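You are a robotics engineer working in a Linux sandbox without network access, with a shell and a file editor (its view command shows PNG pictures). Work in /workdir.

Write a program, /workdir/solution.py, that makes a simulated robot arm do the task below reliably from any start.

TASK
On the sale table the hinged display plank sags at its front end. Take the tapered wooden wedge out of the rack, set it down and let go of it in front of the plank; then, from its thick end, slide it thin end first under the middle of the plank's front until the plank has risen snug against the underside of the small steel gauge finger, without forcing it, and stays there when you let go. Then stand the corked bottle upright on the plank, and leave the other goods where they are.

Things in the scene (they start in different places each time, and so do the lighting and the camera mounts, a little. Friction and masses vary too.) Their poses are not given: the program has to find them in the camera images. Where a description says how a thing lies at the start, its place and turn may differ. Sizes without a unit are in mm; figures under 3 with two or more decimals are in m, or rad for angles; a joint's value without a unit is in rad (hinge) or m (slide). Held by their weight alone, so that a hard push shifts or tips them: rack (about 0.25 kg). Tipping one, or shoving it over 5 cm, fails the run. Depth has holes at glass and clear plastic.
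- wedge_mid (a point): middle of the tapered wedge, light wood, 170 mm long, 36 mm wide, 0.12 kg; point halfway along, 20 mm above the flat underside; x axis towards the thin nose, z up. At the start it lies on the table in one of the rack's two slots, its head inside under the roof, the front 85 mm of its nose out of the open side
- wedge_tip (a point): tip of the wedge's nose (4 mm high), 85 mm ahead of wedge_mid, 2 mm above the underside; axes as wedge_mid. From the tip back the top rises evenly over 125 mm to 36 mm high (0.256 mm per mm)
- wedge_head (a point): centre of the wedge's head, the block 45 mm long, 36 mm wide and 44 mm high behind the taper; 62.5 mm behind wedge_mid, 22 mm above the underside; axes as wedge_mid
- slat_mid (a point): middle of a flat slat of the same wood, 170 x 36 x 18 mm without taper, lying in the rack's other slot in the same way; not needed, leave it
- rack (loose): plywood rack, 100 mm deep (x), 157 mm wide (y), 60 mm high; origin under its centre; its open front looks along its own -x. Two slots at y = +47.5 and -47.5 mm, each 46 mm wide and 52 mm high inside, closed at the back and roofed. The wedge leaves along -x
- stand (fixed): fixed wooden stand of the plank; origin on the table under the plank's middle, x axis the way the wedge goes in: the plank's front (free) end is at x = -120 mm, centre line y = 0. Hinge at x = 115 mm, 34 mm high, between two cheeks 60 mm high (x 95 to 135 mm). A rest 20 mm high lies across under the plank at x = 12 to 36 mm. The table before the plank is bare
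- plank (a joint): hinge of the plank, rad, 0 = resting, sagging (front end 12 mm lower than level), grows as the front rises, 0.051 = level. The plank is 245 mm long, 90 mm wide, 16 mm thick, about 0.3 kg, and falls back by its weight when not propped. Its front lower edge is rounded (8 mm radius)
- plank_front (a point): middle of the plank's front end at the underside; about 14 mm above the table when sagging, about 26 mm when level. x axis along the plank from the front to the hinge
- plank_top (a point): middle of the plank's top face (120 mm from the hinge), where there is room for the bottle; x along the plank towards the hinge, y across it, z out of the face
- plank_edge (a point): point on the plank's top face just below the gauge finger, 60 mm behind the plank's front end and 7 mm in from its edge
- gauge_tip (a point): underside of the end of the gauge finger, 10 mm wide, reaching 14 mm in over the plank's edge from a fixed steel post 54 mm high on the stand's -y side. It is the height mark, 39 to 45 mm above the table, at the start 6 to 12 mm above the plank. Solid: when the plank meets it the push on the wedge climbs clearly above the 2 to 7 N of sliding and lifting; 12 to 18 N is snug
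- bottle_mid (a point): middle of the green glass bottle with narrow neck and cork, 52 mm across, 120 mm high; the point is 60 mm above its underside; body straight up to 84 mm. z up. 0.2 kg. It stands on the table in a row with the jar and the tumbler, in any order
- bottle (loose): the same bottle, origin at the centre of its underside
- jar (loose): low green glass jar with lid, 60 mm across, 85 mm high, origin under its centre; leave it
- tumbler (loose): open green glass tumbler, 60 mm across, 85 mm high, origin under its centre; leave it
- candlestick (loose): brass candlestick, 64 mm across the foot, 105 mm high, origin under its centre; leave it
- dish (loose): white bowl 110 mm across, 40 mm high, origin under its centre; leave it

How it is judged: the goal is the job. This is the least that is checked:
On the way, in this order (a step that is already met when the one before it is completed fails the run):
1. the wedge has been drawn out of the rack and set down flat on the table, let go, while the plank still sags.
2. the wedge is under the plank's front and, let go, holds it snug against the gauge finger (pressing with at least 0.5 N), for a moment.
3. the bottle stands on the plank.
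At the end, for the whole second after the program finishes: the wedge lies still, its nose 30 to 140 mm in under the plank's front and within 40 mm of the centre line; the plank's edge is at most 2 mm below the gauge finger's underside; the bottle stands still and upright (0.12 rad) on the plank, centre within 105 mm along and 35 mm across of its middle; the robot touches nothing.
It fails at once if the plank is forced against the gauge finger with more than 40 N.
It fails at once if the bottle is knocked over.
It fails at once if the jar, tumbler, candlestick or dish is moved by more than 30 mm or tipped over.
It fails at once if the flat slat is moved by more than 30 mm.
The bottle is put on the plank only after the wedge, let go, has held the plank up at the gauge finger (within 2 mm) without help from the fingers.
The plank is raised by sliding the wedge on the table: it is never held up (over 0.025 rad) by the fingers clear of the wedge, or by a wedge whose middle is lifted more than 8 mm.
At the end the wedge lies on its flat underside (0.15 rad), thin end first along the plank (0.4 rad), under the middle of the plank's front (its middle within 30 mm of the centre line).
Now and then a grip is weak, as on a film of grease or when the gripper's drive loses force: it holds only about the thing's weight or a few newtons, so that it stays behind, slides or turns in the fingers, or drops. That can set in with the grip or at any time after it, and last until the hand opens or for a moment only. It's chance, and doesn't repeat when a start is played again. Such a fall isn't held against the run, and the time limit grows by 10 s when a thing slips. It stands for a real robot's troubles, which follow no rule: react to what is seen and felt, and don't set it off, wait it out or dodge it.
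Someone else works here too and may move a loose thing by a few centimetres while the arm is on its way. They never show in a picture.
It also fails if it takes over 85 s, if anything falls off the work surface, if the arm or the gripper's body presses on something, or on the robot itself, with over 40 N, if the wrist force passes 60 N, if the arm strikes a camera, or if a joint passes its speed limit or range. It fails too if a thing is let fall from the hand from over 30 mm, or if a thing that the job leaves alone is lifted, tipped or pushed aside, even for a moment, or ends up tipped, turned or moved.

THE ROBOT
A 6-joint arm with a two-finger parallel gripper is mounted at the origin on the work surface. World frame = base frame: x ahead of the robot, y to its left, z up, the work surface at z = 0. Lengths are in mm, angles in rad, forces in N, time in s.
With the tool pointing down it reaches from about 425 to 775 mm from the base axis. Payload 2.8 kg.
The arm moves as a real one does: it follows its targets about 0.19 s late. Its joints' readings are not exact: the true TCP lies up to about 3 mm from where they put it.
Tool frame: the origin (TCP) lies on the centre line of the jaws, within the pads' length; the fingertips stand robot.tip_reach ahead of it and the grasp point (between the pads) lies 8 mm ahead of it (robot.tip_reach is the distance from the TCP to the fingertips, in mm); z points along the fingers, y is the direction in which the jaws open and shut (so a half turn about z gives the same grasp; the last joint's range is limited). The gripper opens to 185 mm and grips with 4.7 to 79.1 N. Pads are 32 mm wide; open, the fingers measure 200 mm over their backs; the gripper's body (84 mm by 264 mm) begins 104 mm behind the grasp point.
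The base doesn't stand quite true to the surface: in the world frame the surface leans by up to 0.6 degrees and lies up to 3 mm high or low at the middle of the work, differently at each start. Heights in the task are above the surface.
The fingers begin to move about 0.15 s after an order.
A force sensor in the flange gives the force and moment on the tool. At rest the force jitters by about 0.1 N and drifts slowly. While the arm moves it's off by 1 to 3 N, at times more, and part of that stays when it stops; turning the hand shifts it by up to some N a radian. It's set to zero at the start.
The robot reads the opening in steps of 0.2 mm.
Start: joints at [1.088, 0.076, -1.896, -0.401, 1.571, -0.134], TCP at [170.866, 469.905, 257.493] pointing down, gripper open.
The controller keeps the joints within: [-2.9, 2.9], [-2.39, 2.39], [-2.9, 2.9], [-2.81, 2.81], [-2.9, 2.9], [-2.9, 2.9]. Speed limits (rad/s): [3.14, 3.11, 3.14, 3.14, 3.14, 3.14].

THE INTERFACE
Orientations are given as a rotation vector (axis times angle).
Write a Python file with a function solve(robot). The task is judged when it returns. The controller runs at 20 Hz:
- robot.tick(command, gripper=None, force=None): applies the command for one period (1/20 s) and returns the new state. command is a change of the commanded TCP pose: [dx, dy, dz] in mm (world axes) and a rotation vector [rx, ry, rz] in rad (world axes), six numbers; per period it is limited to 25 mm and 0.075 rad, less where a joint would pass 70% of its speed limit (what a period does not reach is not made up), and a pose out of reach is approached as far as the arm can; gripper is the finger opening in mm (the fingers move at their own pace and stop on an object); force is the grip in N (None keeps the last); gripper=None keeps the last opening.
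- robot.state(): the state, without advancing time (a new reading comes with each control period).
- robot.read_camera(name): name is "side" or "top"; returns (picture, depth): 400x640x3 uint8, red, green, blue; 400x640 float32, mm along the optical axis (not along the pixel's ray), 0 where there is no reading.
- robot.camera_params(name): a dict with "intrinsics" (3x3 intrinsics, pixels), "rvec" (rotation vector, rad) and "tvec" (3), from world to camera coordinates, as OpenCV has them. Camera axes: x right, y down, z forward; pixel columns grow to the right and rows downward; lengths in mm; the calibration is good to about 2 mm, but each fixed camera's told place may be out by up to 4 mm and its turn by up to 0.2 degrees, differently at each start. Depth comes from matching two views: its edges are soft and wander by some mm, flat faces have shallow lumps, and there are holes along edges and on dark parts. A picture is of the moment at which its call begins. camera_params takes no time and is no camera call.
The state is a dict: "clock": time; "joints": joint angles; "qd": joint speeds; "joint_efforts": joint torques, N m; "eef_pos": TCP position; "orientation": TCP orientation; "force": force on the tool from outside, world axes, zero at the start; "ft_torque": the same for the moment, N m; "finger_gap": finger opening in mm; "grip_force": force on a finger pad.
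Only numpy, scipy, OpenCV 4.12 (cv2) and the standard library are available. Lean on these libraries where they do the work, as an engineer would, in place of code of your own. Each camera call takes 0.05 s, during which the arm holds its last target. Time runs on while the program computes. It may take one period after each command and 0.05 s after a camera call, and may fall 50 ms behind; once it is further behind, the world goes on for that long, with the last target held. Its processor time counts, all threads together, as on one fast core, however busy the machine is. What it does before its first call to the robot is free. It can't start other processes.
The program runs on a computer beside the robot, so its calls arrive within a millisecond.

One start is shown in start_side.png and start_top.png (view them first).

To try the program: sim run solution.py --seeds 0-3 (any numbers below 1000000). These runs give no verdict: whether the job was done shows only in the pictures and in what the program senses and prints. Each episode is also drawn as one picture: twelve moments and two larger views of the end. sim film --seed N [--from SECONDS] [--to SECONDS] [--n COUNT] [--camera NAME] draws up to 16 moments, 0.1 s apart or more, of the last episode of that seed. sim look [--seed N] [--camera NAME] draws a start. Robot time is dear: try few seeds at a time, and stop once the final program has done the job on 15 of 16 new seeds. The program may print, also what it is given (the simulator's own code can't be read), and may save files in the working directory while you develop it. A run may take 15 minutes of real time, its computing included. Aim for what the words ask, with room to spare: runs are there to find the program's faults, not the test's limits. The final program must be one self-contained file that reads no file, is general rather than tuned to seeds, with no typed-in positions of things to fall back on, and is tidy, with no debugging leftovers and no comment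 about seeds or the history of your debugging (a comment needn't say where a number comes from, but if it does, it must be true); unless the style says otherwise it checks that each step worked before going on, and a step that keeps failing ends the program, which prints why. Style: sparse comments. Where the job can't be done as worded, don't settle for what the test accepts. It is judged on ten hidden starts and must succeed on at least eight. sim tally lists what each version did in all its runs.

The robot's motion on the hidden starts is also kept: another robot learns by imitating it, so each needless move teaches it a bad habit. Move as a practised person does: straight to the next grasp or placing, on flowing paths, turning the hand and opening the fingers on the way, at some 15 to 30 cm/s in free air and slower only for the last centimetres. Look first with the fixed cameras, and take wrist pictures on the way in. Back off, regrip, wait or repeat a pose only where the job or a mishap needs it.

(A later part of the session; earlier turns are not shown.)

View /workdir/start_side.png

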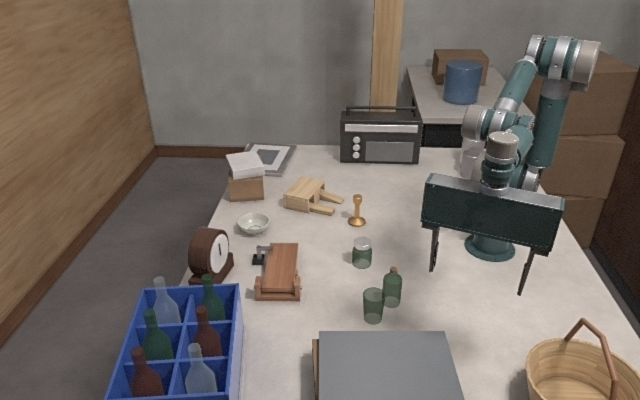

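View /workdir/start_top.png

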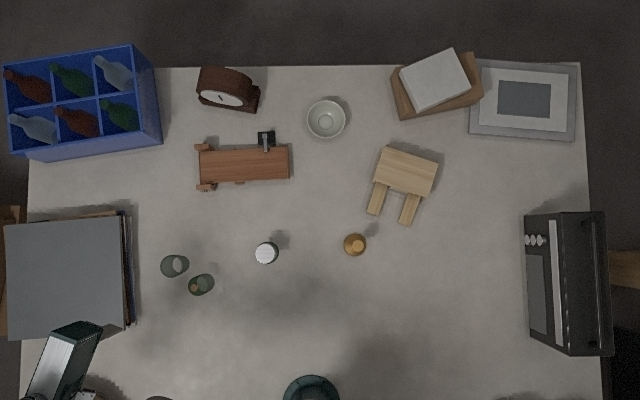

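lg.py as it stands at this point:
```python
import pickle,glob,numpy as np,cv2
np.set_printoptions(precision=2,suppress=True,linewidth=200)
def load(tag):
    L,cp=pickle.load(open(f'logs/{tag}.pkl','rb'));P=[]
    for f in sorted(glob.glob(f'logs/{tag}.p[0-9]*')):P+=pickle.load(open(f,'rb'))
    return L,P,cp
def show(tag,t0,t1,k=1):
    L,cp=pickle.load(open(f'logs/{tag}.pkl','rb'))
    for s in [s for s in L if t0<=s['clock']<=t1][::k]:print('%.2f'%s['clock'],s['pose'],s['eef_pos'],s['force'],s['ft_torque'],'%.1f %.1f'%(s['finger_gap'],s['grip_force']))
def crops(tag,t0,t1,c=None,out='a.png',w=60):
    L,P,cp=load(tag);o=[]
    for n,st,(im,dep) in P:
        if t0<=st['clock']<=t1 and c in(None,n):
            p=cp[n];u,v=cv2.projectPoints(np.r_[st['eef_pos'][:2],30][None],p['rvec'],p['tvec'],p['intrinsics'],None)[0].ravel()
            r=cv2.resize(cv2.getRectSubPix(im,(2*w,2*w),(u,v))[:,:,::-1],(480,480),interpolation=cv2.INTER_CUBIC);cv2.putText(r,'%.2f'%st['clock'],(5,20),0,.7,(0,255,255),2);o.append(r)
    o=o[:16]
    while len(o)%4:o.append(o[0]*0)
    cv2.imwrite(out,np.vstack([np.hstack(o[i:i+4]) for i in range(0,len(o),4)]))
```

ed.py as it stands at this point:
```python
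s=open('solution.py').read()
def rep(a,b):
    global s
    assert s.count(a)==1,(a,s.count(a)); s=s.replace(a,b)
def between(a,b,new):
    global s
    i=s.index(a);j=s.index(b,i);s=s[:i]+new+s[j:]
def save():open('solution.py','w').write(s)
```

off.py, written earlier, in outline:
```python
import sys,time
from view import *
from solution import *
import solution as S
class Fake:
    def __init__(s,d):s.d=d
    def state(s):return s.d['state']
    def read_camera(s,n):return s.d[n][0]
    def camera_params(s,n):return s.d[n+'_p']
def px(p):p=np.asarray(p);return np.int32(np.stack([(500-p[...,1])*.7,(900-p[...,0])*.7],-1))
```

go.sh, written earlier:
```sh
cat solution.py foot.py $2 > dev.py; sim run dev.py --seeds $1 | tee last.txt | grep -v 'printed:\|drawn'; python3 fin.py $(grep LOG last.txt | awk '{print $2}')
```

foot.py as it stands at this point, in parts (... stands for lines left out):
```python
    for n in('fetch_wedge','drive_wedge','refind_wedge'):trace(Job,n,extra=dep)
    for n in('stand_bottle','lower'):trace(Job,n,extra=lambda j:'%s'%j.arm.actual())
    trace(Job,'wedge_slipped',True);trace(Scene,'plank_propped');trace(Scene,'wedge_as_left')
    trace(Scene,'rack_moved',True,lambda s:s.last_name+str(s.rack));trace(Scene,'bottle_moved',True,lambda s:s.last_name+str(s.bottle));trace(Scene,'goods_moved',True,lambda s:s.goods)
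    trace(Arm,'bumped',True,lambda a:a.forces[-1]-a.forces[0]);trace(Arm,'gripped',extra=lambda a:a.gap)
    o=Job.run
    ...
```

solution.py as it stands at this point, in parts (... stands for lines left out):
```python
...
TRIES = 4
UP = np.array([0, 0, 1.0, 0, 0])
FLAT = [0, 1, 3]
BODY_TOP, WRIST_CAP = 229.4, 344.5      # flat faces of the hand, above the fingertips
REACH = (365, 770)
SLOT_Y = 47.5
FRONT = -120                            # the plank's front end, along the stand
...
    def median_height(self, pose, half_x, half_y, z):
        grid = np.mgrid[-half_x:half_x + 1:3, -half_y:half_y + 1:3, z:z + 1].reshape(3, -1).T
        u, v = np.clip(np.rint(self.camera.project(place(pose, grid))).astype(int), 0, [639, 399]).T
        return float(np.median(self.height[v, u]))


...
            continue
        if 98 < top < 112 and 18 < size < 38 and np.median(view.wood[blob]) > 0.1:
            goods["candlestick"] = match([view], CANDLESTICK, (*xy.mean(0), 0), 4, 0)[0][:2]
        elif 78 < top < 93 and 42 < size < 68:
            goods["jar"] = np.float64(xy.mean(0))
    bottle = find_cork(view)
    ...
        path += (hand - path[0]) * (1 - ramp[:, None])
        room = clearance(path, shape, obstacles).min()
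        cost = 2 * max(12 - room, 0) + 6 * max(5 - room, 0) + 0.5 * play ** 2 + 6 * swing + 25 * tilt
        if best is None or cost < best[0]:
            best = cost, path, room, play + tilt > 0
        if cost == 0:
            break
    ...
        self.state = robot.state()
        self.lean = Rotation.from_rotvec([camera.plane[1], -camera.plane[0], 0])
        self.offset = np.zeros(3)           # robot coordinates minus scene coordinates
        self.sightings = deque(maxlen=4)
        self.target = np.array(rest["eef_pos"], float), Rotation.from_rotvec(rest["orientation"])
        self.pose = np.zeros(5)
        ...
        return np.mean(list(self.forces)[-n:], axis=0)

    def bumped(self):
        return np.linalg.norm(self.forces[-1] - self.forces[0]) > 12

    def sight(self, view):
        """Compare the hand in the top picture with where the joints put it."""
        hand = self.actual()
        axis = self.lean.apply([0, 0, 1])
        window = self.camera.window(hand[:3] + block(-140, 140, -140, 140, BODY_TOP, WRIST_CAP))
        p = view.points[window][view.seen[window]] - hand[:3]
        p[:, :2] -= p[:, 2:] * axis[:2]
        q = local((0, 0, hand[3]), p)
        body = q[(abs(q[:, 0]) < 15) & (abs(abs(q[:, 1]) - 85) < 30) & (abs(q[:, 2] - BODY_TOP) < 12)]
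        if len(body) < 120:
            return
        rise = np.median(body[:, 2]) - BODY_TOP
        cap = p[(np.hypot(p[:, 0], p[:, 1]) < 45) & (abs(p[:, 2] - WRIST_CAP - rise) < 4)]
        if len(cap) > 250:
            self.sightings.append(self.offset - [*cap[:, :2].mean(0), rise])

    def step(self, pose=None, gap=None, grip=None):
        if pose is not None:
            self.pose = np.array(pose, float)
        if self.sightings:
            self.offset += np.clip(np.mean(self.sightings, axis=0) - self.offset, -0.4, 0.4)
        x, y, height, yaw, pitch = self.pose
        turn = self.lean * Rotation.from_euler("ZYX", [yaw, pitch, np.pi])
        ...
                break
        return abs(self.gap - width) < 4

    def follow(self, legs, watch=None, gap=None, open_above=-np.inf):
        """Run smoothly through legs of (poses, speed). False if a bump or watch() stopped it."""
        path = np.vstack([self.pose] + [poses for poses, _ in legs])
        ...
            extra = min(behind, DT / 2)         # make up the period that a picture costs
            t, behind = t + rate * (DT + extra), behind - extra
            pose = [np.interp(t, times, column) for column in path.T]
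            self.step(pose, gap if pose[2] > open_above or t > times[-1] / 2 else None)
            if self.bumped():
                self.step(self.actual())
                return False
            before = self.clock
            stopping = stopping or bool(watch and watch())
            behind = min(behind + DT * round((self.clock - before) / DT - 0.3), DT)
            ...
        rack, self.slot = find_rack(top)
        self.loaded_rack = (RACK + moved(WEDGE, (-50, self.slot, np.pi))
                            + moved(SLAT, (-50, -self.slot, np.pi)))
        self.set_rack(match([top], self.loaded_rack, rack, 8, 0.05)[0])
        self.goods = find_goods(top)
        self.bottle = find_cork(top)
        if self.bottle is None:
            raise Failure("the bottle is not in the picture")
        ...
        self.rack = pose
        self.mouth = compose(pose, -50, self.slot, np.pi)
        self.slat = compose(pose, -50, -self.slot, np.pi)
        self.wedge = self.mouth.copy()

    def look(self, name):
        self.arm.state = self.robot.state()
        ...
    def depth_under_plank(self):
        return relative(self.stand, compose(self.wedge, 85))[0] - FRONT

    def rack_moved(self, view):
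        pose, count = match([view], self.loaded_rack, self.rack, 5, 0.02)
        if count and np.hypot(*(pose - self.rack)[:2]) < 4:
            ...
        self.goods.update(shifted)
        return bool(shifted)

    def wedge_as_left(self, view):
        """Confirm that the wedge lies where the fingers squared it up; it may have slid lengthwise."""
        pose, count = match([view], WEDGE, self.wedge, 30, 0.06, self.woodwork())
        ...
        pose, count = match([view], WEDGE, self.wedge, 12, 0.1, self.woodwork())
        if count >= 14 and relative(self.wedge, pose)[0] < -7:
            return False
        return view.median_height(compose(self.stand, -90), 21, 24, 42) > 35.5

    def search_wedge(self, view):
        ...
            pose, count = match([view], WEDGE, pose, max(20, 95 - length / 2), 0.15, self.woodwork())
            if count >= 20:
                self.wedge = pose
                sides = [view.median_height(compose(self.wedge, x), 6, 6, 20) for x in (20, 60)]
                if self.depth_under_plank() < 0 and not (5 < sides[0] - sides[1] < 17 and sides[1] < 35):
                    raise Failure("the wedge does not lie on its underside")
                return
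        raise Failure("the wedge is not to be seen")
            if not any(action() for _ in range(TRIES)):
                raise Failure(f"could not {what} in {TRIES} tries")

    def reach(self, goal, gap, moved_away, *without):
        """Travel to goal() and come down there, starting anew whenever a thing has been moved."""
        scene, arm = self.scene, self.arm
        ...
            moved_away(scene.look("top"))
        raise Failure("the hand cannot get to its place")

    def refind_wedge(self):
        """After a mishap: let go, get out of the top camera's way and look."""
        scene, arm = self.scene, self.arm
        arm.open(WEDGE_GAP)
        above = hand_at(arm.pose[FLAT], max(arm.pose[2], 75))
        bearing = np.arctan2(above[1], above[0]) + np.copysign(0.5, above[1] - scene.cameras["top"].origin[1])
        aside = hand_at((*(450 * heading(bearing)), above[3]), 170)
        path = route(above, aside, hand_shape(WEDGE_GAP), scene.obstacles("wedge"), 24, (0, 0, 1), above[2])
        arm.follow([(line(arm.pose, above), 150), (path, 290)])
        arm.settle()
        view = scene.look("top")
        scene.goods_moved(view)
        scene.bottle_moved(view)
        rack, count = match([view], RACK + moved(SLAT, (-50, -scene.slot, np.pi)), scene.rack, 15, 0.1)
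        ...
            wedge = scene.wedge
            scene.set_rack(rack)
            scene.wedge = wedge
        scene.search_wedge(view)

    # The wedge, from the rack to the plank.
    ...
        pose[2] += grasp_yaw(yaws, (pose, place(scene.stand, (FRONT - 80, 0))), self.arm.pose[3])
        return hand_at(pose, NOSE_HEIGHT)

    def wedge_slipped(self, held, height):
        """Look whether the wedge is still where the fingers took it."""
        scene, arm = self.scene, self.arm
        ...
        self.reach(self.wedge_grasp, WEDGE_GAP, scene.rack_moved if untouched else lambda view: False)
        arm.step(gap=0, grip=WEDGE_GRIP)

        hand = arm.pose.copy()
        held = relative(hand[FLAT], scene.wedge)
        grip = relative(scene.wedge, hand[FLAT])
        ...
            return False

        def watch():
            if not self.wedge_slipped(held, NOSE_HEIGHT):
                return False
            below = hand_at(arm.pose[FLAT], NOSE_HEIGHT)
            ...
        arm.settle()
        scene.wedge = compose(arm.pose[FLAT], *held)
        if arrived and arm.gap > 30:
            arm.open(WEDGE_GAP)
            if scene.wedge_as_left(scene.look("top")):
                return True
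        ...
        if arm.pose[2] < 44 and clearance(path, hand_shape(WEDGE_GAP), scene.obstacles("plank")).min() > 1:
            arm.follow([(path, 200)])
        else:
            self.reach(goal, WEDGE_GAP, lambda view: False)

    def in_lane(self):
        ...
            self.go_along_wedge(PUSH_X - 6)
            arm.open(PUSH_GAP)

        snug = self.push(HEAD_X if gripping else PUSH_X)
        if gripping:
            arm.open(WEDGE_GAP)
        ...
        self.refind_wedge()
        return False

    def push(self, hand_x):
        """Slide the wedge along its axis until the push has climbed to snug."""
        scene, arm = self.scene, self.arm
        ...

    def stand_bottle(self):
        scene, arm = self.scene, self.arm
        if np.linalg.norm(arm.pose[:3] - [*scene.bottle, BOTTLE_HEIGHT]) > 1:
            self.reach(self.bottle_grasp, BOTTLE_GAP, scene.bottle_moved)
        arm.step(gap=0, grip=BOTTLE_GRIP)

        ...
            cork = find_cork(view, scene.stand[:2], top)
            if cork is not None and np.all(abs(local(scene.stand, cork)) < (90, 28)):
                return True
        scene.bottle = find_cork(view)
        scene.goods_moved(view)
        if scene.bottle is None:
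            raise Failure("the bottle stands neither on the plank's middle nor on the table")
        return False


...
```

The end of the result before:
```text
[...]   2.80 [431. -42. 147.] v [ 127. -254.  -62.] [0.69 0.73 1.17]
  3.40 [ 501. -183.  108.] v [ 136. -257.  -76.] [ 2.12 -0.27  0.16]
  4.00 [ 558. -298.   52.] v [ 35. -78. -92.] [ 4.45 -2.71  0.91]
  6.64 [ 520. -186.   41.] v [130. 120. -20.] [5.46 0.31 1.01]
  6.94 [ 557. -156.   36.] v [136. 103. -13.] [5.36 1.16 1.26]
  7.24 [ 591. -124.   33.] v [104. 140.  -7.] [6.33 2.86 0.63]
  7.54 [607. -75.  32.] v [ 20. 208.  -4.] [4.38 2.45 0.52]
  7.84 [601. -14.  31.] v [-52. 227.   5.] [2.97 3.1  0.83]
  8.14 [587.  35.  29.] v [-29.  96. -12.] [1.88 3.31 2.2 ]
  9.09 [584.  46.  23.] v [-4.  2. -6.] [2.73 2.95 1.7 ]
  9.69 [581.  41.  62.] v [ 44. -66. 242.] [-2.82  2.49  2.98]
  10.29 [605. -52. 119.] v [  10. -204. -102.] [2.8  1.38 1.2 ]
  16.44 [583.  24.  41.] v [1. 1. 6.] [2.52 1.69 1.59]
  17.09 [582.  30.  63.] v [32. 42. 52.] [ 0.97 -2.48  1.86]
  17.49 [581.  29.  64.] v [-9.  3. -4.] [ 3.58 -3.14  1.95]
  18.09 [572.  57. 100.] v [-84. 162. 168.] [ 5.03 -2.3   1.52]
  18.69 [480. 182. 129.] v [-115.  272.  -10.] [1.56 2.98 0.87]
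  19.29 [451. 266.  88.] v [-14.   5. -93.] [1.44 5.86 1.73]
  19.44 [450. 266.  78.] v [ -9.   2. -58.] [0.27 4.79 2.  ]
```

```bash
cd /workdir; cat > t5.py <<'E'
import sys
from lg import *
import solution as S
from solution import *
class R:
    tip_reach=19.
    def state(s):return s.st
for tag in sys.argv[1:]:
    L,P,cp=load(tag);tops=[p for p in P if p[0]=='top'];cam=S.Camera(cp['top'],tops[0][2][1]);r=R();r.st=tops[0][1];arm=S.Arm(r,r.st,cam);print(tag)
    for n,st,pic in tops:
        arm.state=st;arm.sightings.clear();v=S.View(cam,*pic);arm.sight(v);hand=arm.actual()
        if not(30<st['finger_gap']<40 or 9<st['clock']<9.7):continue
        parts=[p+[0,0,hand[2]-4.5] for p in moved(WEDGE,(24,0,np.pi))]
        pose,c=match([v],parts,hand[FLAT],10,0);
        d=relative(hand[FLAT],pose)
        cap=local((0,0,hand[3]),-arm.sightings[0][:2]) if arm.sightings else None
        q=local(hand[FLAT],v.points[v.seen]-[0,0,hand[2]]);q=q[(abs(q[:,2]-BODY_TOP)<4)&(abs(q[:,0])<40)&(abs(q[:,1])<150)&(abs(q[:,1])>60)]
        print('  %.2f'%st['clock'],hand,'wedge',d[:2],c,'cap',cap,'body',np.percentile(q[:,0],[3,97]).mean().round(1),np.percentile(q[:,1],[1,99]))
E
python3 t5.py 545_249 569_237 613_285
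```

```text
545_249
  6.23 [ 374.24 -267.38   28.77   -0.58   -0.  ] wedge [1.37 2.09] 32 cap [-3.43  2.9 ] body 1.0 [-126.3   128.35]
  6.53 [ 391.89 -250.69   34.07   -0.86   -0.  ] wedge [3.21 2.48] 27 cap [-3.03  3.76] body -0.1 [-125.74  128.25]
  6.83 [ 411.42 -219.3    37.13   -1.11   -0.  ] wedge [0.35 3.5 ] 21 cap [-4.38  1.52] body 0.4 [-127.45  124.67]
  7.13 [ 426.32 -173.51   36.35   -1.33   -0.  ] wedge [-0.14  3.69] 24 cap [-3.7   1.89] body 1.5 [-122.98  126.06]
  7.43 [ 440.2  -121.71   36.71   -1.51   -0.  ] wedge [0.35 4.17] 16 cap [-2.38  1.44] body 2.7 [-123.22  128.54]
  7.73 [454.19 -65.    37.64  -1.67  -0.  ] wedge [4.7  3.21] 0 cap [-2.01 -0.58] body 2.5 [-117.03  127.16]
  8.03 [476.73  -4.94  31.52  -1.76   0.  ] wedge [1.13 3.47] 29 cap [ 0.18 -1.3 ] body 3.0 [ 60.17 128.09]
  8.33 [500.47  45.62  17.73  -1.77   0.  ] wedge [-0.03  3.61] 30 cap [1.47 0.24] body 3.9 [ 60.37 128.93]
  9.08 [507.49  61.22   5.79  -1.76  -0.  ] wedge [3.28 3.9 ] 34 cap [0.43 1.97] body 3.5 [-97.28 130.16]
569_237
  6.64 [ 520.21 -186.29   26.77   -0.65   -0.01] wedge [-1.92 -4.83] 22 cap [-4.18 -3.53] body -3.5 [-129.93  120.23]
  6.94 [ 557.03 -155.86   21.37   -0.86   -0.  ] wedge [ 0.69 -1.96] 13 cap [-2.62 -4.82] body -1.7 [-131.69  118.42]
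  7.24 [ 590.93 -123.73   17.66   -1.08   -0.  ] wedge [-0.31 -2.66] 17 cap [-0.47 -6.93] body -0.3 [-132.12  118.56]
  7.54 [607.81 -75.14  16.22  -1.27  -0.  ] wedge [ 0.57 -3.04] 21 cap [ 1.03 -4.91] body 1.8 [-130.44  121.04]
  7.84 [600.94 -13.75  15.14  -1.39   0.  ] wedge [ 1.68 -2.04] 25 cap [ 2.53 -3.47] body 6.7 [-127.96  119.65]
  8.14 [587.63  35.41  14.07  -1.46   0.  ] wedge [ 1.59 -1.21] 28 cap [ 3.09 -2.23] body 6.6 [-125.53  124.04]
  9.09 [583.88  46.17   7.45  -1.47  -0.  ] wedge [ 3.93 -0.59] 28 cap [ 2.67 -3.  ] body 5.1 [-121.43  126.19]
  9.69 [581.14  40.85  46.63  -1.47  -0.  ] wedge [-2.44 -1.61] 28 cap [2.76 2.56] body 5.7 [-124.1  128.2]
  17.09 [581.75  29.46  47.96  -1.32  -0.01] wedge [-9.41 10.09] 0 cap [-2.64 -0.34] body 1.8 [-129.02  124.65]
613_285
  7.66 [580.01 -26.59  19.88  -0.51  -0.01] wedge [-6.57  0.33] 13 cap [-9.05  1.66] body -5.8 [-120.38  127.1 ]
  7.96 [601.05   6.78  18.4   -0.76  -0.01] wedge [-5.36  0.58] 17 cap [-9.26 -1.26] body -5.3 [-124.64  127.89]
  8.26 [622.35  39.67  18.11  -1.    -0.01] wedge [-8.54 -2.26] 23 cap [-8.66 -4.61] body -4.4 [-124.82  125.67]
  8.56 [643.16  71.87  16.79  -1.24  -0.01] wedge [-8.63 -3.44] 27 cap [-7.11 -6.45] body -4.5 [-126.94  126.36]
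  8.86 [653.81  89.4   12.9   -1.37  -0.01] wedge [-6.23 -4.39] 30 cap [-5.58 -6.45] body -3.4 [-127.19  126.85]
  9.51 [654.89  95.53   6.61  -1.38  -0.  ] wedge [-5.89 -5.22] 29 cap [-4.2  -6.65] body -2.1 [-127.64  128.12]
```

```bash
cd /workdir; cat > t6.py <<'E'
import sys
from lg import *
import solution as S
from solution import *
class R:
    tip_reach=19.
    def state(s):return s.st
ims=[]
for tag in sys.argv[1:]:
    L,P,cp=load(tag);tops=[p for p in P if p[0]=='top'];cam=S.Camera(cp['top'],tops[0][2][1]);r=R();r.st=tops[0][1];arm=S.Arm(r,r.st,cam);print(tag)
    T=np.array([s['clock'] for s in L]);X=np.array([s['eef_pos'] for s in L]);V=np.gradient(X,T,axis=0)
    for n,st,pic in tops:
        arm.state=st;arm.sightings.clear();v=S.View(cam,*pic);arm.sight(v);hand=arm.actual()
        if not arm.sightings:continue
        o=arm.sightings[0];c0=hand[:3]+Rotation.from_rotvec(st['orientation']).apply([0,0,-WRIST_CAP]);c0[2]=hand[2]+WRIST_CAP-o[2]
        g=np.mgrid[-12:12.1:.5,-12:12.1:.5,0:1].reshape(3,-1).T;best=[]
        grey=np.log(v.colour.mean(2)+.1).astype('f4')
        for rad in (26,27,28,29,30,31):
            a,b=[sample(grey,cam.project(c0+g[:,None]+disc(rad+d,0,48))) for d in(-1.5,1.5)]
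            sc=np.minimum(abs(a-b),.2).mean(1);best.append((sc.max(),rad,g[sc.argmax()]))
        b=max(best,key=lambda x:x[0]);ex=''
        if 30<st['finger_gap']<40:
            pose,c=match([v],[p+[0,0,hand[2]-4.5] for p in moved(WEDGE,(24,0,np.pi))],hand[FLAT],10,0)
            ex='lateral wedge %.1f cap %.1f'%(relative(hand[FLAT],pose)[1],local((0,0,hand[3]),best[2][2][:2])[1])
        print('  %.2f'%st['clock'],hand[:3].round(),V[np.argmin(abs(T-st['clock']))].round(),b[1],'%.2f'%b[0],best[2][2][:2],ex)
        u=cam.project(c0+b[2]);im=cv2.resize(cv2.getRectSubPix(pic[0],(50,50),tuple(u))[:,:,::-1],None,fx=4,fy=4,interpolation=cv2.INTER_CUBIC)
        for q in (cam.project(c0+b[2]+disc(b[1],0,16))-u)*4+99.5:cv2.circle(im,np.int32(np.rint(q)),1,(0,0,255))
        ims.append(im)
cv2.imwrite('a.png',np.vstack([np.hstack(ims[i:i+9]) for i in range(0,54,9)]))
E
python3 t6.py 545_249 569_237 613_285
```

View /workdir/a.png

```text
545_249
  1.00 [223. 379. 212.] [ 136. -256.  -61.] 26 0.13 [6.5 0. ] 
  1.60 [294. 237. 179.] [ 115. -264.  -65.] 27 0.20 [5. 0.] 
  2.20 [353.  88. 147.] [  88. -274.  -68.] 30 0.18 [ 8. -4.] 
  2.80 [398. -66. 107.] [  86. -275.  -73.] 29 0.19 [ 5.  -0.5] 
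  3.40 [ 445. -215.   58.] [  71. -233. -118.] 31 0.16 [3.5 0.5] 
  6.23 [ 374. -267.   29.] [58. 33. 27.] 27 0.17 [3.  0.5] lateral wedge 2.1 cap 2.1
  6.53 [ 392. -251.   34.] [66. 89. 13.] 27 0.15 [3. 0.] lateral wedge 2.5 cap 2.3
  6.83 [ 411. -219.   37.] [ 70. 137.   8.] 29 0.16 [4.  6.5] lateral wedge 3.5 cap 6.5
  7.13 [ 426. -174.   36.] [ 51. 178.  -0.] 30 0.18 [4.  4.5] lateral wedge 3.7 cap 5.0
  7.43 [ 440. -122.   37.] [ 51. 194.   5.] 28 0.19 [2.5 2. ] lateral wedge 4.2 cap 2.6
  7.73 [454. -65.  38.] [ 64. 210.   5.] 27 0.19 [1. 2.] lateral wedge 3.2 cap 0.8
  8.03 [477.  -5.  32.] [ 96. 217. -43.] 28 0.18 [ 5.5 -1. ] lateral wedge 3.5 cap 5.6
  8.33 [500.  46.  18.] [ 59. 117. -43.] 29 0.17 [ 3.5 -1. ] lateral wedge 3.6 cap 3.6
  9.08 [507.  61.   6.] [ 1.  1. -0.] 27 0.19 [3.5 1.5] 
  15.48 [504.  40.  22.] [-0.  1.  0.] 27 0.17 [5.  0.5] 
  16.08 [502.  40.  42.] [13. -0. 91.] 29 0.18 [3.5 0. ] 
  16.68 [466.  41.  73.] [-227.   36.   69.] 28 0.17 [ 6.5 -4.5] 
  17.28 [365. 155.  88.] [-59. 276.  -3.] 30 0.17 [ 9. -3.] 
  17.88 [369. 227.  68.] [  3.   7. -63.] 26 0.19 [4.5 0. ] 
  17.98 [368. 226.  62.] [  3.   7. -63.] 26 0.19 [4.5 0. ] 
569_237
  1.00 [219. 380. 227.] [ 129. -255.  -55.] 26 0.18 [ 2.  -2.5] 
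  1.60 [291. 240. 198.] [ 127. -250.  -57.] 27 0.18 [ 2. -1.] 
  2.20 [363. 100. 169.] [ 125. -255.  -59.] 30 0.18 [ 5.  -6.5] 
  2.80 [431. -42. 133.] [ 127. -254.  -62.] 28 0.19 [ 3. -4.] 
  3.40 [ 501. -183.   94.] [ 136. -257.  -76.] 30 0.17 [0.5 1.5] 
  4.00 [ 558. -298.   37.] [ 35. -78. -92.] 27 0.15 [-1. -4.] 
  6.64 [ 520. -186.   27.] [130. 120. -20.] 29 0.17 [0.5 1.5] lateral wedge -4.8 cap 1.5
  6.94 [ 557. -156.   21.] [136. 103. -13.] 28 0.16 [0. 1.] lateral wedge -2.0 cap 0.7
  7.24 [ 591. -124.   18.] [104. 140.  -7.] 29 0.16 [-1.  0.] lateral wedge -2.7 cap -0.9
  7.54 [608. -75.  16.] [ 20. 208.  -4.] 29 0.16 [ 0.5 -3.5] lateral wedge -3.0 cap -0.6
  7.84 [601. -14.  15.] [-52. 227.   5.] 28 0.16 [ 0.5 -4. ] lateral wedge -2.0 cap -0.2
  8.14 [588.  35.  14.] [-29.  96. -12.] 27 0.17 [ 1.5 -3. ] lateral wedge -1.2 cap 1.2
  9.09 [584.  46.   7.] [-4.  2. -6.] 28 0.17 [ 1.5 -4. ] 
  9.69 [581.  41.  47.] [ 44. -66. 242.] 27 0.18 [ 2.  -3.5] 
  10.29 [605. -52. 104.] [  10. -204. -102.] 30 0.16 [0.  0.5] 
  16.44 [583.  23.  26.] [1. 1. 6.] 27 0.18 [ 1.  -3.5] 
  17.09 [582.  29.  48.] [32. 42. 52.] 27 0.18 [ 1.  -2.5] lateral wedge 10.1 cap 0.4
  17.49 [581.  29.  49.] [-9.  3. -4.] 27 0.17 [-0.5 -5. ] 
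  18.09 [572.  56.  85.] [-84. 162. 168.] 28 0.16 [ 1.5 -3. ] 
  18.69 [481. 182. 114.] [-115.  272.  -10.] 27 0.19 [ 1.5 -2. ] 
  19.29 [452. 266.  74.] [-14.   5. -93.] 27 0.18 [ 1.  -2.5] 
  19.44 [450. 266.  64.] [ -9.   2. -58.] 27 0.19 [ 0.5 -2.5] 
613_285
  1.00 [221. 386. 214.] [ 132. -238.  -58.] 26 0.14 [-0.5  2.5] 
  1.60 [292. 250. 182.] [ 117. -256.  -64.] 27 0.19 [-1.5  3. ] 
  2.20 [364. 104. 150.] [ 125. -269.  -71.] 27 0.19 [3. 0.] 
  2.80 [419. -49. 108.] [  78. -283.  -84.] 27 0.20 [-3.  7.] 
  3.40 [ 456. -201.   50.] [  53. -204. -114.] 29 0.17 [-4.   8.5] 
  7.66 [580. -27.  20.] [ 78. 120.  -8.] 28 0.19 [-5.   4.5] lateral wedge 0.3 cap 1.5
  7.96 [601.   7.  18.] [ 79. 119.  -1.] 29 0.19 [-3.5  4.5] lateral wedge 0.6 cap 0.9
  8.26 [622.  40.  18.] [ 80. 118.   0.] 28 0.18 [-4.  5.] lateral wedge -2.3 cap -0.7
  8.56 [643.  72.  17.] [ 69. 103.  -8.] 27 0.18 [-2.   3.5] lateral wedge -3.4 cap -0.8
  8.86 [654.  89.  13.] [ 11.  28. -25.] 27 0.18 [-2.5  4. ] lateral wedge -4.4 cap -1.6
  9.51 [655.  96.   7.] [1. 1. 1.] 27 0.18 [-2.  4.] 
  16.61 [658.  77.  23.] [1. 0. 2.] 27 0.18 [-2.5  4.5] 
  17.21 [643.  46.  34.] [-125. -152.   54.] 27 0.18 [-2.5  4.5] 
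  17.81 [515.  47.  70.] [-259.  167.   51.] 29 0.18 [-2.  2.] 
  18.41 [429. 148.  84.] [-24.  90.  -2.] 28 0.17 [ 0.5 -2. ] 
  18.81 [425. 158.  62.] [-12.   3. -70.] 28 0.17 [ 0.  -1.5]
```

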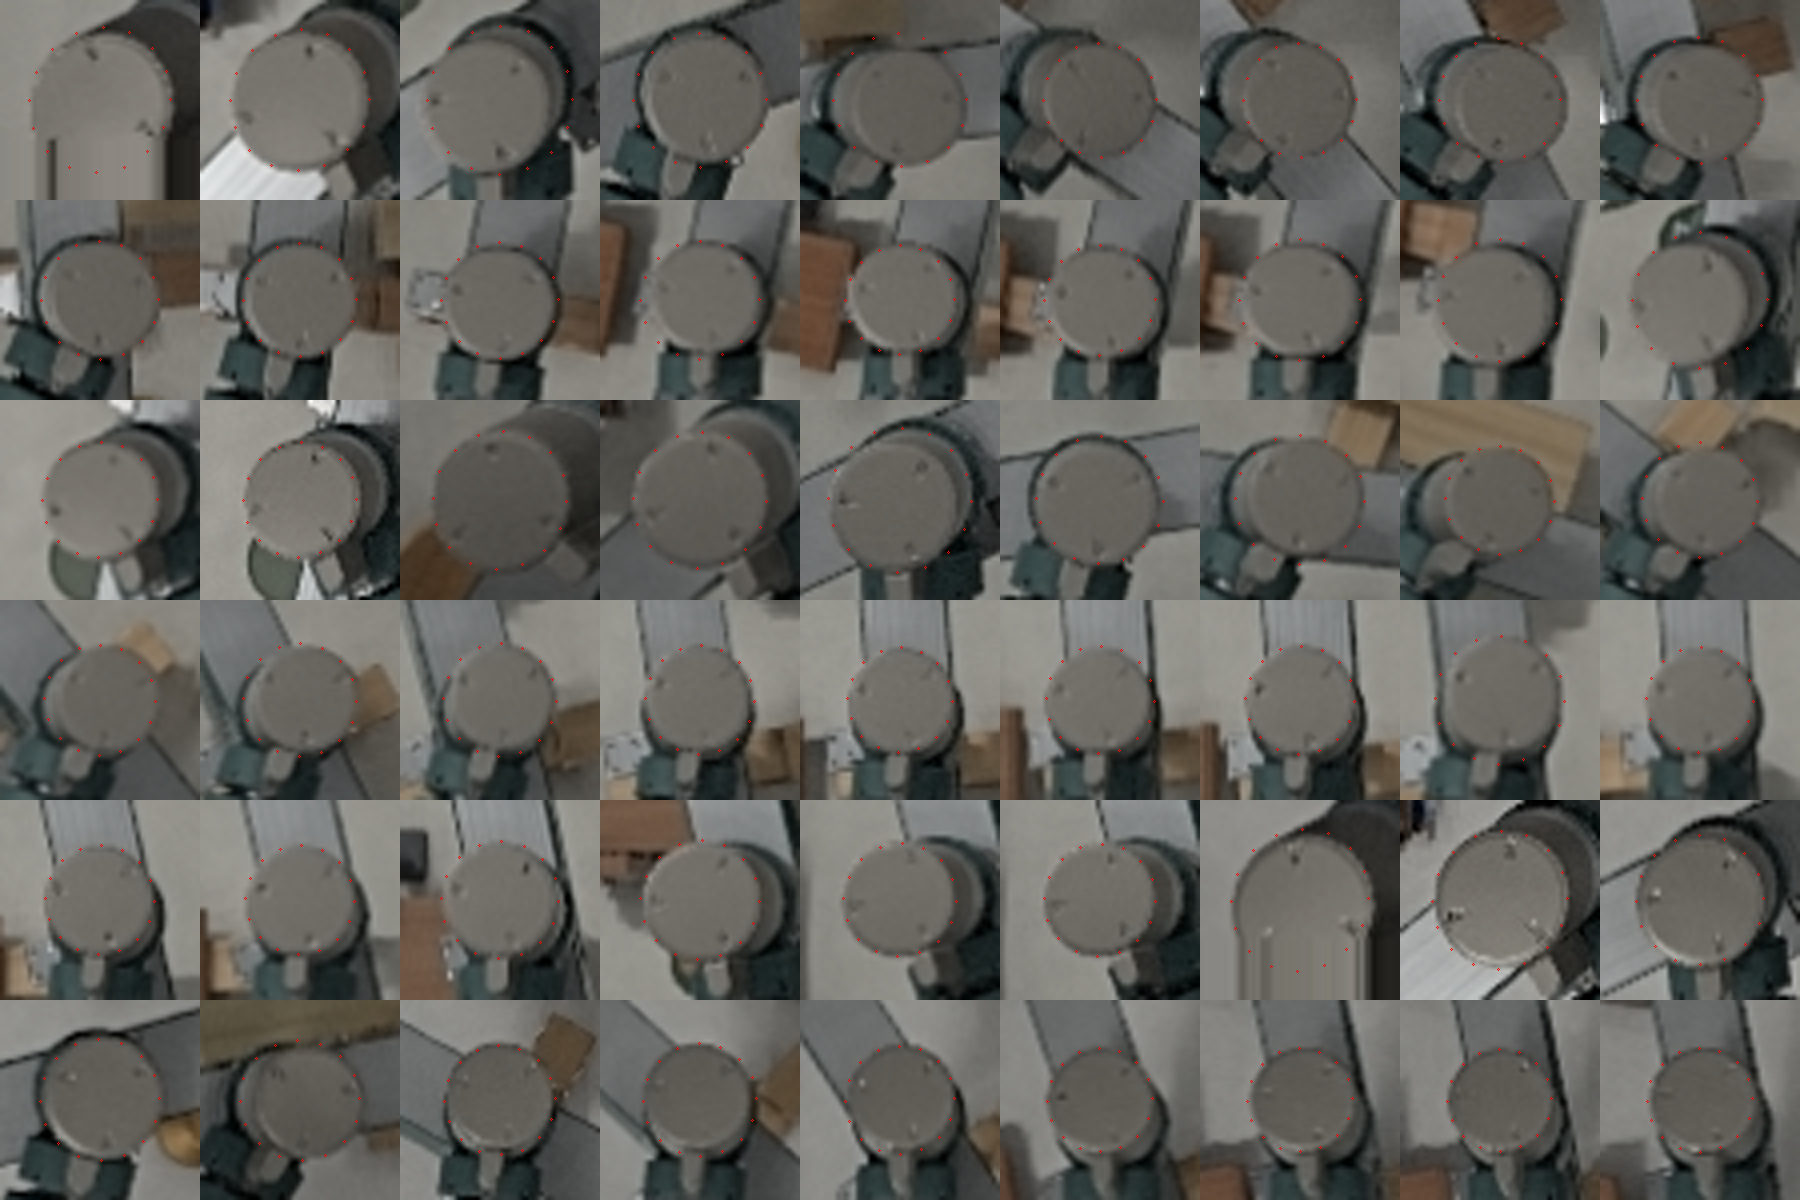

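```bash
cd /workdir; python3 - <<'E'
from ed import *
rep('BODY_TOP, WRIST_CAP = 229.4, 344.5      # flat faces of the hand, above the fingertips',
    'BODY_TOP, WRIST_CAP = 229.4, 344.5      # flat faces of the hand, above the fingertips\nCAP_RADIUS = 27')
between('    def sight(self','    def step(self','''    def sight(self, view):
        """Compare the hand in the top picture with where the joints put it."""
        hand = self.actual()
        window = self.camera.window(hand[:3] + block(-140, 140, -140, 140, BODY_TOP, BODY_TOP))
        x, y, z = local(hand[FLAT], view.points[window][view.seen[window]]).T
        z = z - hand[2] - BODY_TOP
        body = z[(abs(x) < 15) & (abs(abs(y) - 85) < 30) & (abs(z) < 12)]
        if len(body) < 120:
            return
        rise = np.median(body)
        cap = hand[:3] + Rotation.from_rotvec(self.state["orientation"]).apply([0, 0, -WRIST_CAP - rise])
        shifts = np.mgrid[-11:12, -11:12, :1].reshape(3, -1).T
        shade = np.log(view.colour[..., 1] + 0.1)
        inner, outer = (sample(shade, self.camera.project(cap + shifts[:, None] + disc(CAP_RADIUS + d, 0, 40)))
                        for d in (-1.5, 1.5))
        shift = shifts[np.argmax(np.minimum(abs(inner - outer), 0.2).sum(1))]
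        self.sightings.append(self.offset - [*shift[:2], rise])

''')
rep('self.sightings = deque(maxlen=4)','self.sightings = deque(maxlen=5)\n        self.guard_from = 0.0')
rep('np.mean(self.sightings, axis=0)','np.median(self.sightings, axis=0)')
rep('return np.linalg.norm(self.forces[-1] - self.forces[0]) > 12','return self.clock > self.guard_from and np.linalg.norm(self.forces[-1] - self.forces[0]) > 12')
rep('''                self.step(self.actual())
                return False''','''                self.step(self.actual())
                self.guard_from = self.clock + 0.7
                return False''')
rep('''        return float(np.median(self.height[v, u]))''','''        seen = self.seen[v, u]
        return float(np.median(self.height[v, u][seen])) if seen.mean() > 0.5 else np.nan''')
rep('''        elif 78 < top < 93 and 42 < size < 68:''','''        elif 78 < top < 93 and 42 < size < 68 and np.median(view.wood[blob]) < 0.1:''')
rep('''        self.set_rack(match([top], self.loaded_rack, rack, 8, 0.05)[0])
''','''        self.set_rack(match([top], self.loaded_rack, rack, 8, 0.05)[0])
        self.wedge, self.wedge_at_home = self.mouth, True
''')
rep('''        self.wedge = self.mouth.copy()
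''','')
between('    def rack_moved','    def wedge_as_left','''    def survey(self, name):
        """Take a picture and follow the loose things that someone may have moved."""
        view = self.look(name)
        cork = find_cork(view, self.bottle)
        if name == "top":
            self.goods.update({n: xy for n, xy in find_goods(view).items()
                               if np.hypot(*(xy - self.goods.get(n, xy))) < 90})
            self.bottle = self.bottle if cork is None else cork
        elif cork is not None and np.hypot(*(cork + self.cork_bias - self.bottle)) > 12:
            self.bottle = cork + self.cork_bias
        if self.wedge_at_home:
            pose, count = match([view], self.loaded_rack, self.rack, 5, 0.02)
            if not count or np.hypot(*(pose - self.rack)[:2]) > 4:
                pose, count = match([view], self.loaded_rack, self.rack, 55, 0.25)
                if count >= 25 and np.hypot(*(pose - self.rack)[:2]) > 7:
                    self.set_rack(pose)
                    self.wedge = self.mouth
        return view

''')
rep('''        return view.median_height(compose(self.stand, -90), 21, 24, 42) > 35.5''','''        return not view.median_height(compose(self.stand, -90), 21, 24, 42) < 36''')
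rep('''                sides = [view.median_height(compose(self.wedge, x), 6, 6, 20) for x in (20, 60)]
                if self.depth_under_plank() < 0 and not (5 < sides[0] - sides[1] < 17 and sides[1] < 35):
''','''                thick, thin = (view.median_height(compose(pose, x), 6, 6, 20) for x in (10, 60))
                if self.depth_under_plank() < 0 and thick < thin + 3:
''')
between('    def reach(self','    def refind_wedge','''    def reach(self, goal, target, gap, first=(), calibrate=True):
        """Travel to goal() and come down there, planning anew if things are moved meanwhile."""
        scene, arm = self.scene, self.arm
        shape = hand_shape(gap)

        def upset(name):
            view = scene.survey(name)
            if calibrate and name == "top":
                arm.sight(view)
            ahead = np.argmin(np.linalg.norm(path[:, :3] - arm.pose[:3], axis=1))
            room = clearance(path[ahead::3], shape, scene.obstacles()).min(1)
            return np.hypot(*(target() - aim)[:2]) > 7 or np.any(room < np.minimum(planned[ahead::3] - 6, 10))

        def watch():
            return scene.due(0.3) and upset("top" if scene.last_name == "side" else "side")

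        for _ in range(TRIES):
            aim, end = target(), goal()
            start = first[-1][0][-1] if first else arm.pose
            above, near = end + 25 * UP, end + 6 * UP
            path = route(start, above, shape, scene.obstacles(), 24, (0, 0, start[2] < 130), min(start[2], above[2]))
            planned = clearance(path, shape, scene.obstacles()).min(1)
            legs = [*first, (path, 280), (line(above, near), 130), (line(near, end), 40)]
            if arm.follow(legs, watch, gap) and not upset("side"):
                arm.sightings.clear()
                return
            first = [(line(arm.pose, arm.pose + 30 * UP), 150)] if arm.pose[2] < above[2] else []
            scene.survey("top")
        raise Failure("the hand cannot get to its place")

''')
rep('def follow(self, legs, watch=None, gap=None, open_above=-np.inf):','def follow(self, legs, watch=None, gap=None):')
rep('gap if pose[2] > open_above or t > times[-1] / 2 else None','gap if pose[2] > 50 else None')
between('''        view = scene.look("top")
        scene.goods_moved(view)''','        scene.search_wedge','''        view = scene.survey("top")
        rack, count = match([view], RACK + moved(SLAT, (-50, -scene.slot, np.pi)), scene.rack, 15, 0.1)
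        if count > 50:
            scene.set_rack(rack)
''')
between('    def wedge_slipped','        hand = arm.pose.copy()','''    def wedge_slipped(self, held):
        """Look whether the wedge is still where the fingers took it."""
        scene, arm = self.scene, self.arm
        scene.wedge = compose(arm.actual()[FLAT], *held)
        if arm.gap < 30 or not scene.due(0.25):
            return arm.gap < 30
        inside = scene.depth_in_rack() is not None and arm.pose[2] < 30
        view = scene.look("side" if inside else "top")
        hand = arm.actual()
        parts = [Rotation.from_euler("y", hand[4]).apply(part - [0, 0, NOSE_HEIGHT]) + [0, 0, hand[2]]
                 for part in moved(WEDGE, held)]
        head = parts[1][1::2].mean(0)
        if not inside and view.median_height(compose(hand[FLAT], *head[:2]), 9, 6, head[2]) < head[2] - 10:
            return True
        pose, count = match([view], parts, hand[FLAT], 20, 0.04, scene.woodwork())
        shift = relative(hand[FLAT], pose)
        return count >= 14 and (abs(shift[0]) > 10 or abs(shift[1]) > 14)

    def fetch_wedge(self):
        scene, arm = self.scene, self.arm
        self.reach(self.wedge_grasp, lambda: scene.wedge, WEDGE_GAP)
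        arm.step(gap=0, grip=WEDGE_GRIP)
        scene.wedge_at_home = False
        scene.survey("top")

''')
rep('self.wedge_slipped(held, NOSE_HEIGHT)','self.wedge_slipped(held)')
rep('self.reach(goal, WEDGE_GAP, lambda view: False)','self.reach(goal, lambda: scene.wedge, WEDGE_GAP, calibrate=False)')
between('        snug = self.push(HEAD_X','    def push(self','''        scene.survey("top")
        snug = self.push(HEAD_X if gripping else PUSH_X)
        arm.guard_from = arm.clock + 1.0     # the push falling away is no bump
        if gripping:
            arm.open(WEDGE_GAP)
        back = arm.pose - np.r_[(0 if gripping else 20) * heading(scene.wedge[2]), 0, 0, 0]
        away = [(line(arm.pose, back), 120), (line(back, hand_at(back[FLAT], 62)), 200)]
        if snug:
            self.reach(self.bottle_grasp, lambda: scene.bottle, BOTTLE_GAP, away)
            if scene.plank_propped(scene.look("top")):
                return True
        else:
            arm.follow(away)
        self.refind_wedge()
        return False

''')
rep('''        if np.linalg.norm(arm.pose[:3] - [*scene.bottle, BOTTLE_HEIGHT]) > 1:
            self.reach(self.bottle_grasp, BOTTLE_GAP, scene.bottle_moved)''','''        if arm.pose[2] > BOTTLE_HEIGHT + 1:
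            self.reach(self.bottle_grasp, lambda: scene.bottle, BOTTLE_GAP)''')
rep('''        arm.open(WEDGE_GAP)
        above = hand_at(arm.pose[FLAT], max(arm.pose[2], 75))''','''        arm.open(max(WEDGE_GAP, arm.gap))
        above = hand_at(arm.pose[FLAT], max(arm.pose[2] + 10, 75))''')
rep('''route(above, aside, hand_shape(WEDGE_GAP), scene.obstacles("wedge"), 24, (0, 0, 1), above[2])''','''route(above, aside, hand_shape(arm.gap), scene.obstacles("wedge"), 24, (0, 0, 1), min(above[2], 170))''')
rep('''        scene.bottle = find_cork(view)
        scene.goods_moved(view)
        if scene.bottle is None:
            raise Failure("the bottle stands neither on the plank's middle nor on the table")
''','''        cork = find_cork(view)
        if cork is None:
            raise Failure("the bottle stands neither on the plank's middle nor on the table")
        scene.bottle = cork
''')
save()
s=open('foot.py').read()
i=s.index("    trace(Scene,'rack_moved'");j=s.index("\n",i)
s=s[:i]+'''    os_=Scene.survey
    def sv(self,n):
        a={'rack':self.rack[:2],'bottle':self.bottle,**self.goods};v=os_(self,n);b={'rack':self.rack[:2],'bottle':self.bottle,**self.goods}
        for k in b:
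            if k not in a or np.hypot(*(a[k]-b[k]))>4:r.ev.append('%.2f %s sees %s %s -> %s'%(robot.state()['clock'],n,k,a.get(k),b[k]))
        return v
    Scene.survey=sv'''+s[j:]
open('foot.py','w').write(s)
E
cat > t7.py <<'E'
from off import *
j=Job(Fake(D[7]));sc=j.scene;print([np.round(c,2) for c in sc.clutter if c[1]<-600],sc.wedge)
hand=j.wedge_grasp();held=relative(hand[FLAT],sc.wedge);shape=np.r_[hand_shape(36),wedge_shape(held,NOSE_HEIGHT)]
src=open('solution.py').read().replace("        if best is None or cost < best[0]:\n            best = cost, path, room","        print(play,swing,side,tilt,round(room,1)) if side==-1 else 0\n        if best is None or cost < best[0]:\n            best = cost, path, room");g={};exec(src,g)
g['draw_out'](hand,sc.wedge,sc.mouth,shape,sc.obstacles('wedge','rack','slat'))
E
python3 t7.py 2>&1 | head -30; sh go.sh 2-5
```

```text
[array([ 344.16, -660.02,    0.05,  165.25,   62.03,    0.  ,  -50.  ,  241.13])] [ 522.16 -468.12    3.43]
0 0 -1 0 -42.8
0 0 -1 0.11 -39.7
0 0 -1 0.18 -37.5
2 0.08 -1 0 -35.5
2 0.08 -1 0.11 -33.4
2 0.08 -1 0.18 -32.0
2.5 0.16 -1 0 -27.2
2.5 0.16 -1 0.11 -26.2
2.5 0.16 -1 0.18 -25.5
3.2 0.25 -1 0 -24.3
3.2 0.25 -1 0.11 -22.8
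3.2 0.25 -1 0.18 -22.8
3.2 0.45 -1 0 -24.3
3.2 0.45 -1 0.11 -22.9
3.2 0.45 -1 0.18 -22.8
4.2 0.45 -1 0 -22.7
4.2 0.45 -1 0.11 -21.6
4.2 0.45 -1 0.18 -21.5
5.5 0.45 -1 0 -21.0
5.5 0.45 -1 0.11 -20.3
5.5 0.45 -1 0.18 -20.2
7.5 0.45 -1 0 -18.8
7.5 0.45 -1 0.11 -18.1
7.5 0.45 -1 0.18 -18.1
Traceback (most recent call last):
  File "/workdir/t7.py", line 5, in <module>
    g['draw_out'](hand,sc.wedge,sc.mouth,shape,sc.obstacles('wedge','rack','slat'))
    ~~~~~~~~~~~~~^^^^^^^^^^^^^^^^^^^^^^^^^^^^^^^^^^^^^^^^^^^^^^^^^^^^^^^^^^^^^^^^^^
  File "<string>", line 495, in draw_out
seed 2: ran (22.71 s, 0.31 s of it while the program computed)
  peaks (forces smoothed over 0.04 s; joint_speed as a share of its limit): {'wrist_N': 13.91, 'joint_speed': 0.39}; upsets: ['bottle was moved 19 mm at 1.8 s']
    LOG 509_184
    0.28 stand [509.77 184.94   1.4 ] rack [ 510.95 -275.23   -0.22] -47.5 bottle [379.38 239.68]
    1.98 side sees bottle [379.38 239.68] -> [394.61 231.45]
    0.28-4.42 reach -> None off [-5.   -1.   -0.33]
    4.66-4.81 gripped -> True 36.12
    9.16-9.16 wedge_as_left -> True 
    0.28-9.16 fetch_wedge -> True wedge@stand [-219.26   -0.      0.  ] depth -14.3
    10.61-14.26 push -> True wedge@stand [-118.66   -0.      0.  ] depth 86.3
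    14.26-16.81 reach -> None off [-4.    1.   -0.26]
    16.86-16.86 plank_propped -> True 
    9.16-16.86 drive_wedge -> True wedge@stand [-118.66   -0.      0.  ] depth 86.3
    16.91-17.31 gripped -> True 51.6
    19.31-20.06 lower -> True [510.65 185.34 100.07  -1.77  -0.  ]
    16.86-21.41 stand_bottle -> True [509.33 185.22 175.23  -1.77  -0.  ]
    DONE
seed 3: ran (29.68 s, 0.28 s of it while the program computed)
  peaks (forces smoothed over 0.04 s; joint_speed as a share of its limit): {'wrist_N': 13.65, 'joint_speed': 0.34}; upsets: ['bottle was moved 25 mm at 1.4 s']
    LOG 569_237
    0.26 stand [569.25 237.01   1.61] rack [ 616.7  -375.16   -0.3 ] 47.5 bottle [458.53 244.55]
    1.66 top sees bottle [458.36 244.46] -> [445.76 266.11]
    0.26-4.51 reach -> None off [-1.    2.5   1.13]
    4.68-4.88 gripped -> True 36.12
    7.43-7.48 wedge_slipped -> True 
    8.08-8.33 lower -> False [606.92 -57.31  13.16  -1.28  -0.  ]
    8.33-11.28 refind_wedge -> None wedge@stand [-323.22  -30.44    0.25] depth -120.9
    0.26-11.28 fetch_wedge -> False wedge@stand [-323.22  -30.44    0.25] depth -120.9
    11.28-13.28 reach -> None off [-1.    3.5   0.64]
    13.38-13.68 gripped -> True 35.776
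    15.58-15.58 wedge_as_left -> True 
    11.28-15.58 fetch_wedge -> True wedge@stand [-214.65  -13.69    0.06] depth -9.8
    16.78-21.23 push -> True wedge@stand [-112.28   -7.54    0.06] depth 92.6
    21.23-23.78 reach -> None off [-2.25  2.5   1.67]
    23.83-23.83 plank_propped -> True 
    15.58-23.83 drive_wedge -> True wedge@stand [-112.28   -7.54    0.06] depth 92.6
    23.88-24.28 gripped -> True 51.772
    26.28-26.98 lower -> True [570.06 237.56 101.22  -1.46  -0.  ]
    23.83-28.33 stand_bottle -> True [568.93 237.21 176.    -1.46  -0.  ]
    DONE
seed 4: ran (34.75 s, 0.65 s of it while the program computed)
  peaks (forces smoothed over 0.04 s; joint_speed as a share of its limit): {'wrist_N': 2.4, 'joint_speed': 0.36}
    Stopped: could not set the wedge down before the plank in 4 tries
    LOG 594_124
    0.28 stand [594.66 124.44   1.4 ] rack [ 540.86 -223.64    0.08] 47.5 bottle [448.68  16.72]
    0.28-3.93 reach -> None off [ 0.5   1.   -1.01]
    4.21-4.31 gripped -> True 35.776
    9.61-9.61 wedge_as_left -> False 
    9.61-12.31 refind_wedge -> None wedge@stand [-191.88  -71.23    1.04] depth -28.5
    0.28-12.31 fetch_wedge -> False wedge@stand [-191.88  -71.23    1.04] depth -28.5
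    12.31-14.51 reach -> None off [ 3.5   2.   -1.17]
    14.71-14.91 gripped -> True 35.948
    16.46-16.46 wedge_as_left -> False 
    16.46-19.26 refind_wedge -> None wedge@stand [-188.94  -72.32    1.04] depth -25.9
    12.31-19.26 fetch_wedge -> False wedge@stand [-188.94  -72.32    1.04] depth -25.9
    19.26-21.46 reach -> None off [ 3.5   1.   -1.13]
    21.56-21.86 gripped -> True 35.776
    23.56-23.56 wedge_as_left -> False 
    23.56-26.36 refind_wedge -> None wedge@stand [-189.84  -73.3     1.03] depth -26.2
    19.26-26.36 fetch_wedge -> False wedge@stand [-189.84  -73.3     1.03] depth -26.2
    26.36-28.56 reach -> None off [ 3.5   2.   -1.07]
    28.77-28.98 gripped -> True 35.776
    30.57-30.57 wedge_as_left -> False 
    30.57-33.38 refind_wedge -> None wedge@stand [-189.18  -73.43    1.03] depth -25.7
    26.36-33.38 fetch_wedge -> False wedge@stand [-189.18  -73.43    1.03] depth -25.7
seed 5: ran (23.69 s, 0.34 s of it while the program computed)
  peaks (forces smoothed over 0.04 s; joint_speed as a share of its limit): {'wrist_N': 14.78, 'joint_speed': 0.39}
    LOG 584_262
    0.28 stand [584.6  262.03   1.48] rack [ 570.73 -189.92   -0.05] -47.5 bottle [423.91 146.35]
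    0.28-4.17 reach -> None off [-0.6  -1.    3.55]
    4.38-4.58 gripped -> True 36.12
    9.28-9.28 wedge_as_left -> True 
    0.28-9.28 fetch_wedge -> True wedge@stand [-221.68    0.      0.  ] depth -16.7
    10.73-15.13 push -> True wedge@stand [-112.46    0.      0.  ] depth 92.5
    16.73 top sees bottle [423.91 146.35] -> [423.12 151.21]
    15.13-17.48 reach -> None off [-0.1  -0.25  3.64]
    17.53-17.53 plank_propped -> True 
    9.28-17.53 drive_wedge -> True wedge@stand [-112.46    0.      0.  ] depth 92.5
    17.58-17.98 gripped -> True 51.772
    20.28-20.98 lower -> True [585.3  262.49 101.07  -1.67  -0.  ]
    17.53-22.33 stand_bottle -> True [584.36 262.18 175.97  -1.67  -0.  ]
    DONE
4 run
509_184 t=16.8 wedge [-121.37   -1.1     0.02] 31 plank front height [30.5 39.9]
569_237 t=23.8 wedge [-115.98   -6.67    0.04] 28 plank front height [32.8 43.3]
594_124 t=33.3 wedge [-91.42 -27.54  -0.17] 0 plank front height [31.2 30.6]
584_262 t=17.5 wedge [-114.63   -4.92   -0.03] 26 plank front height [ 32.5 288. ]
```

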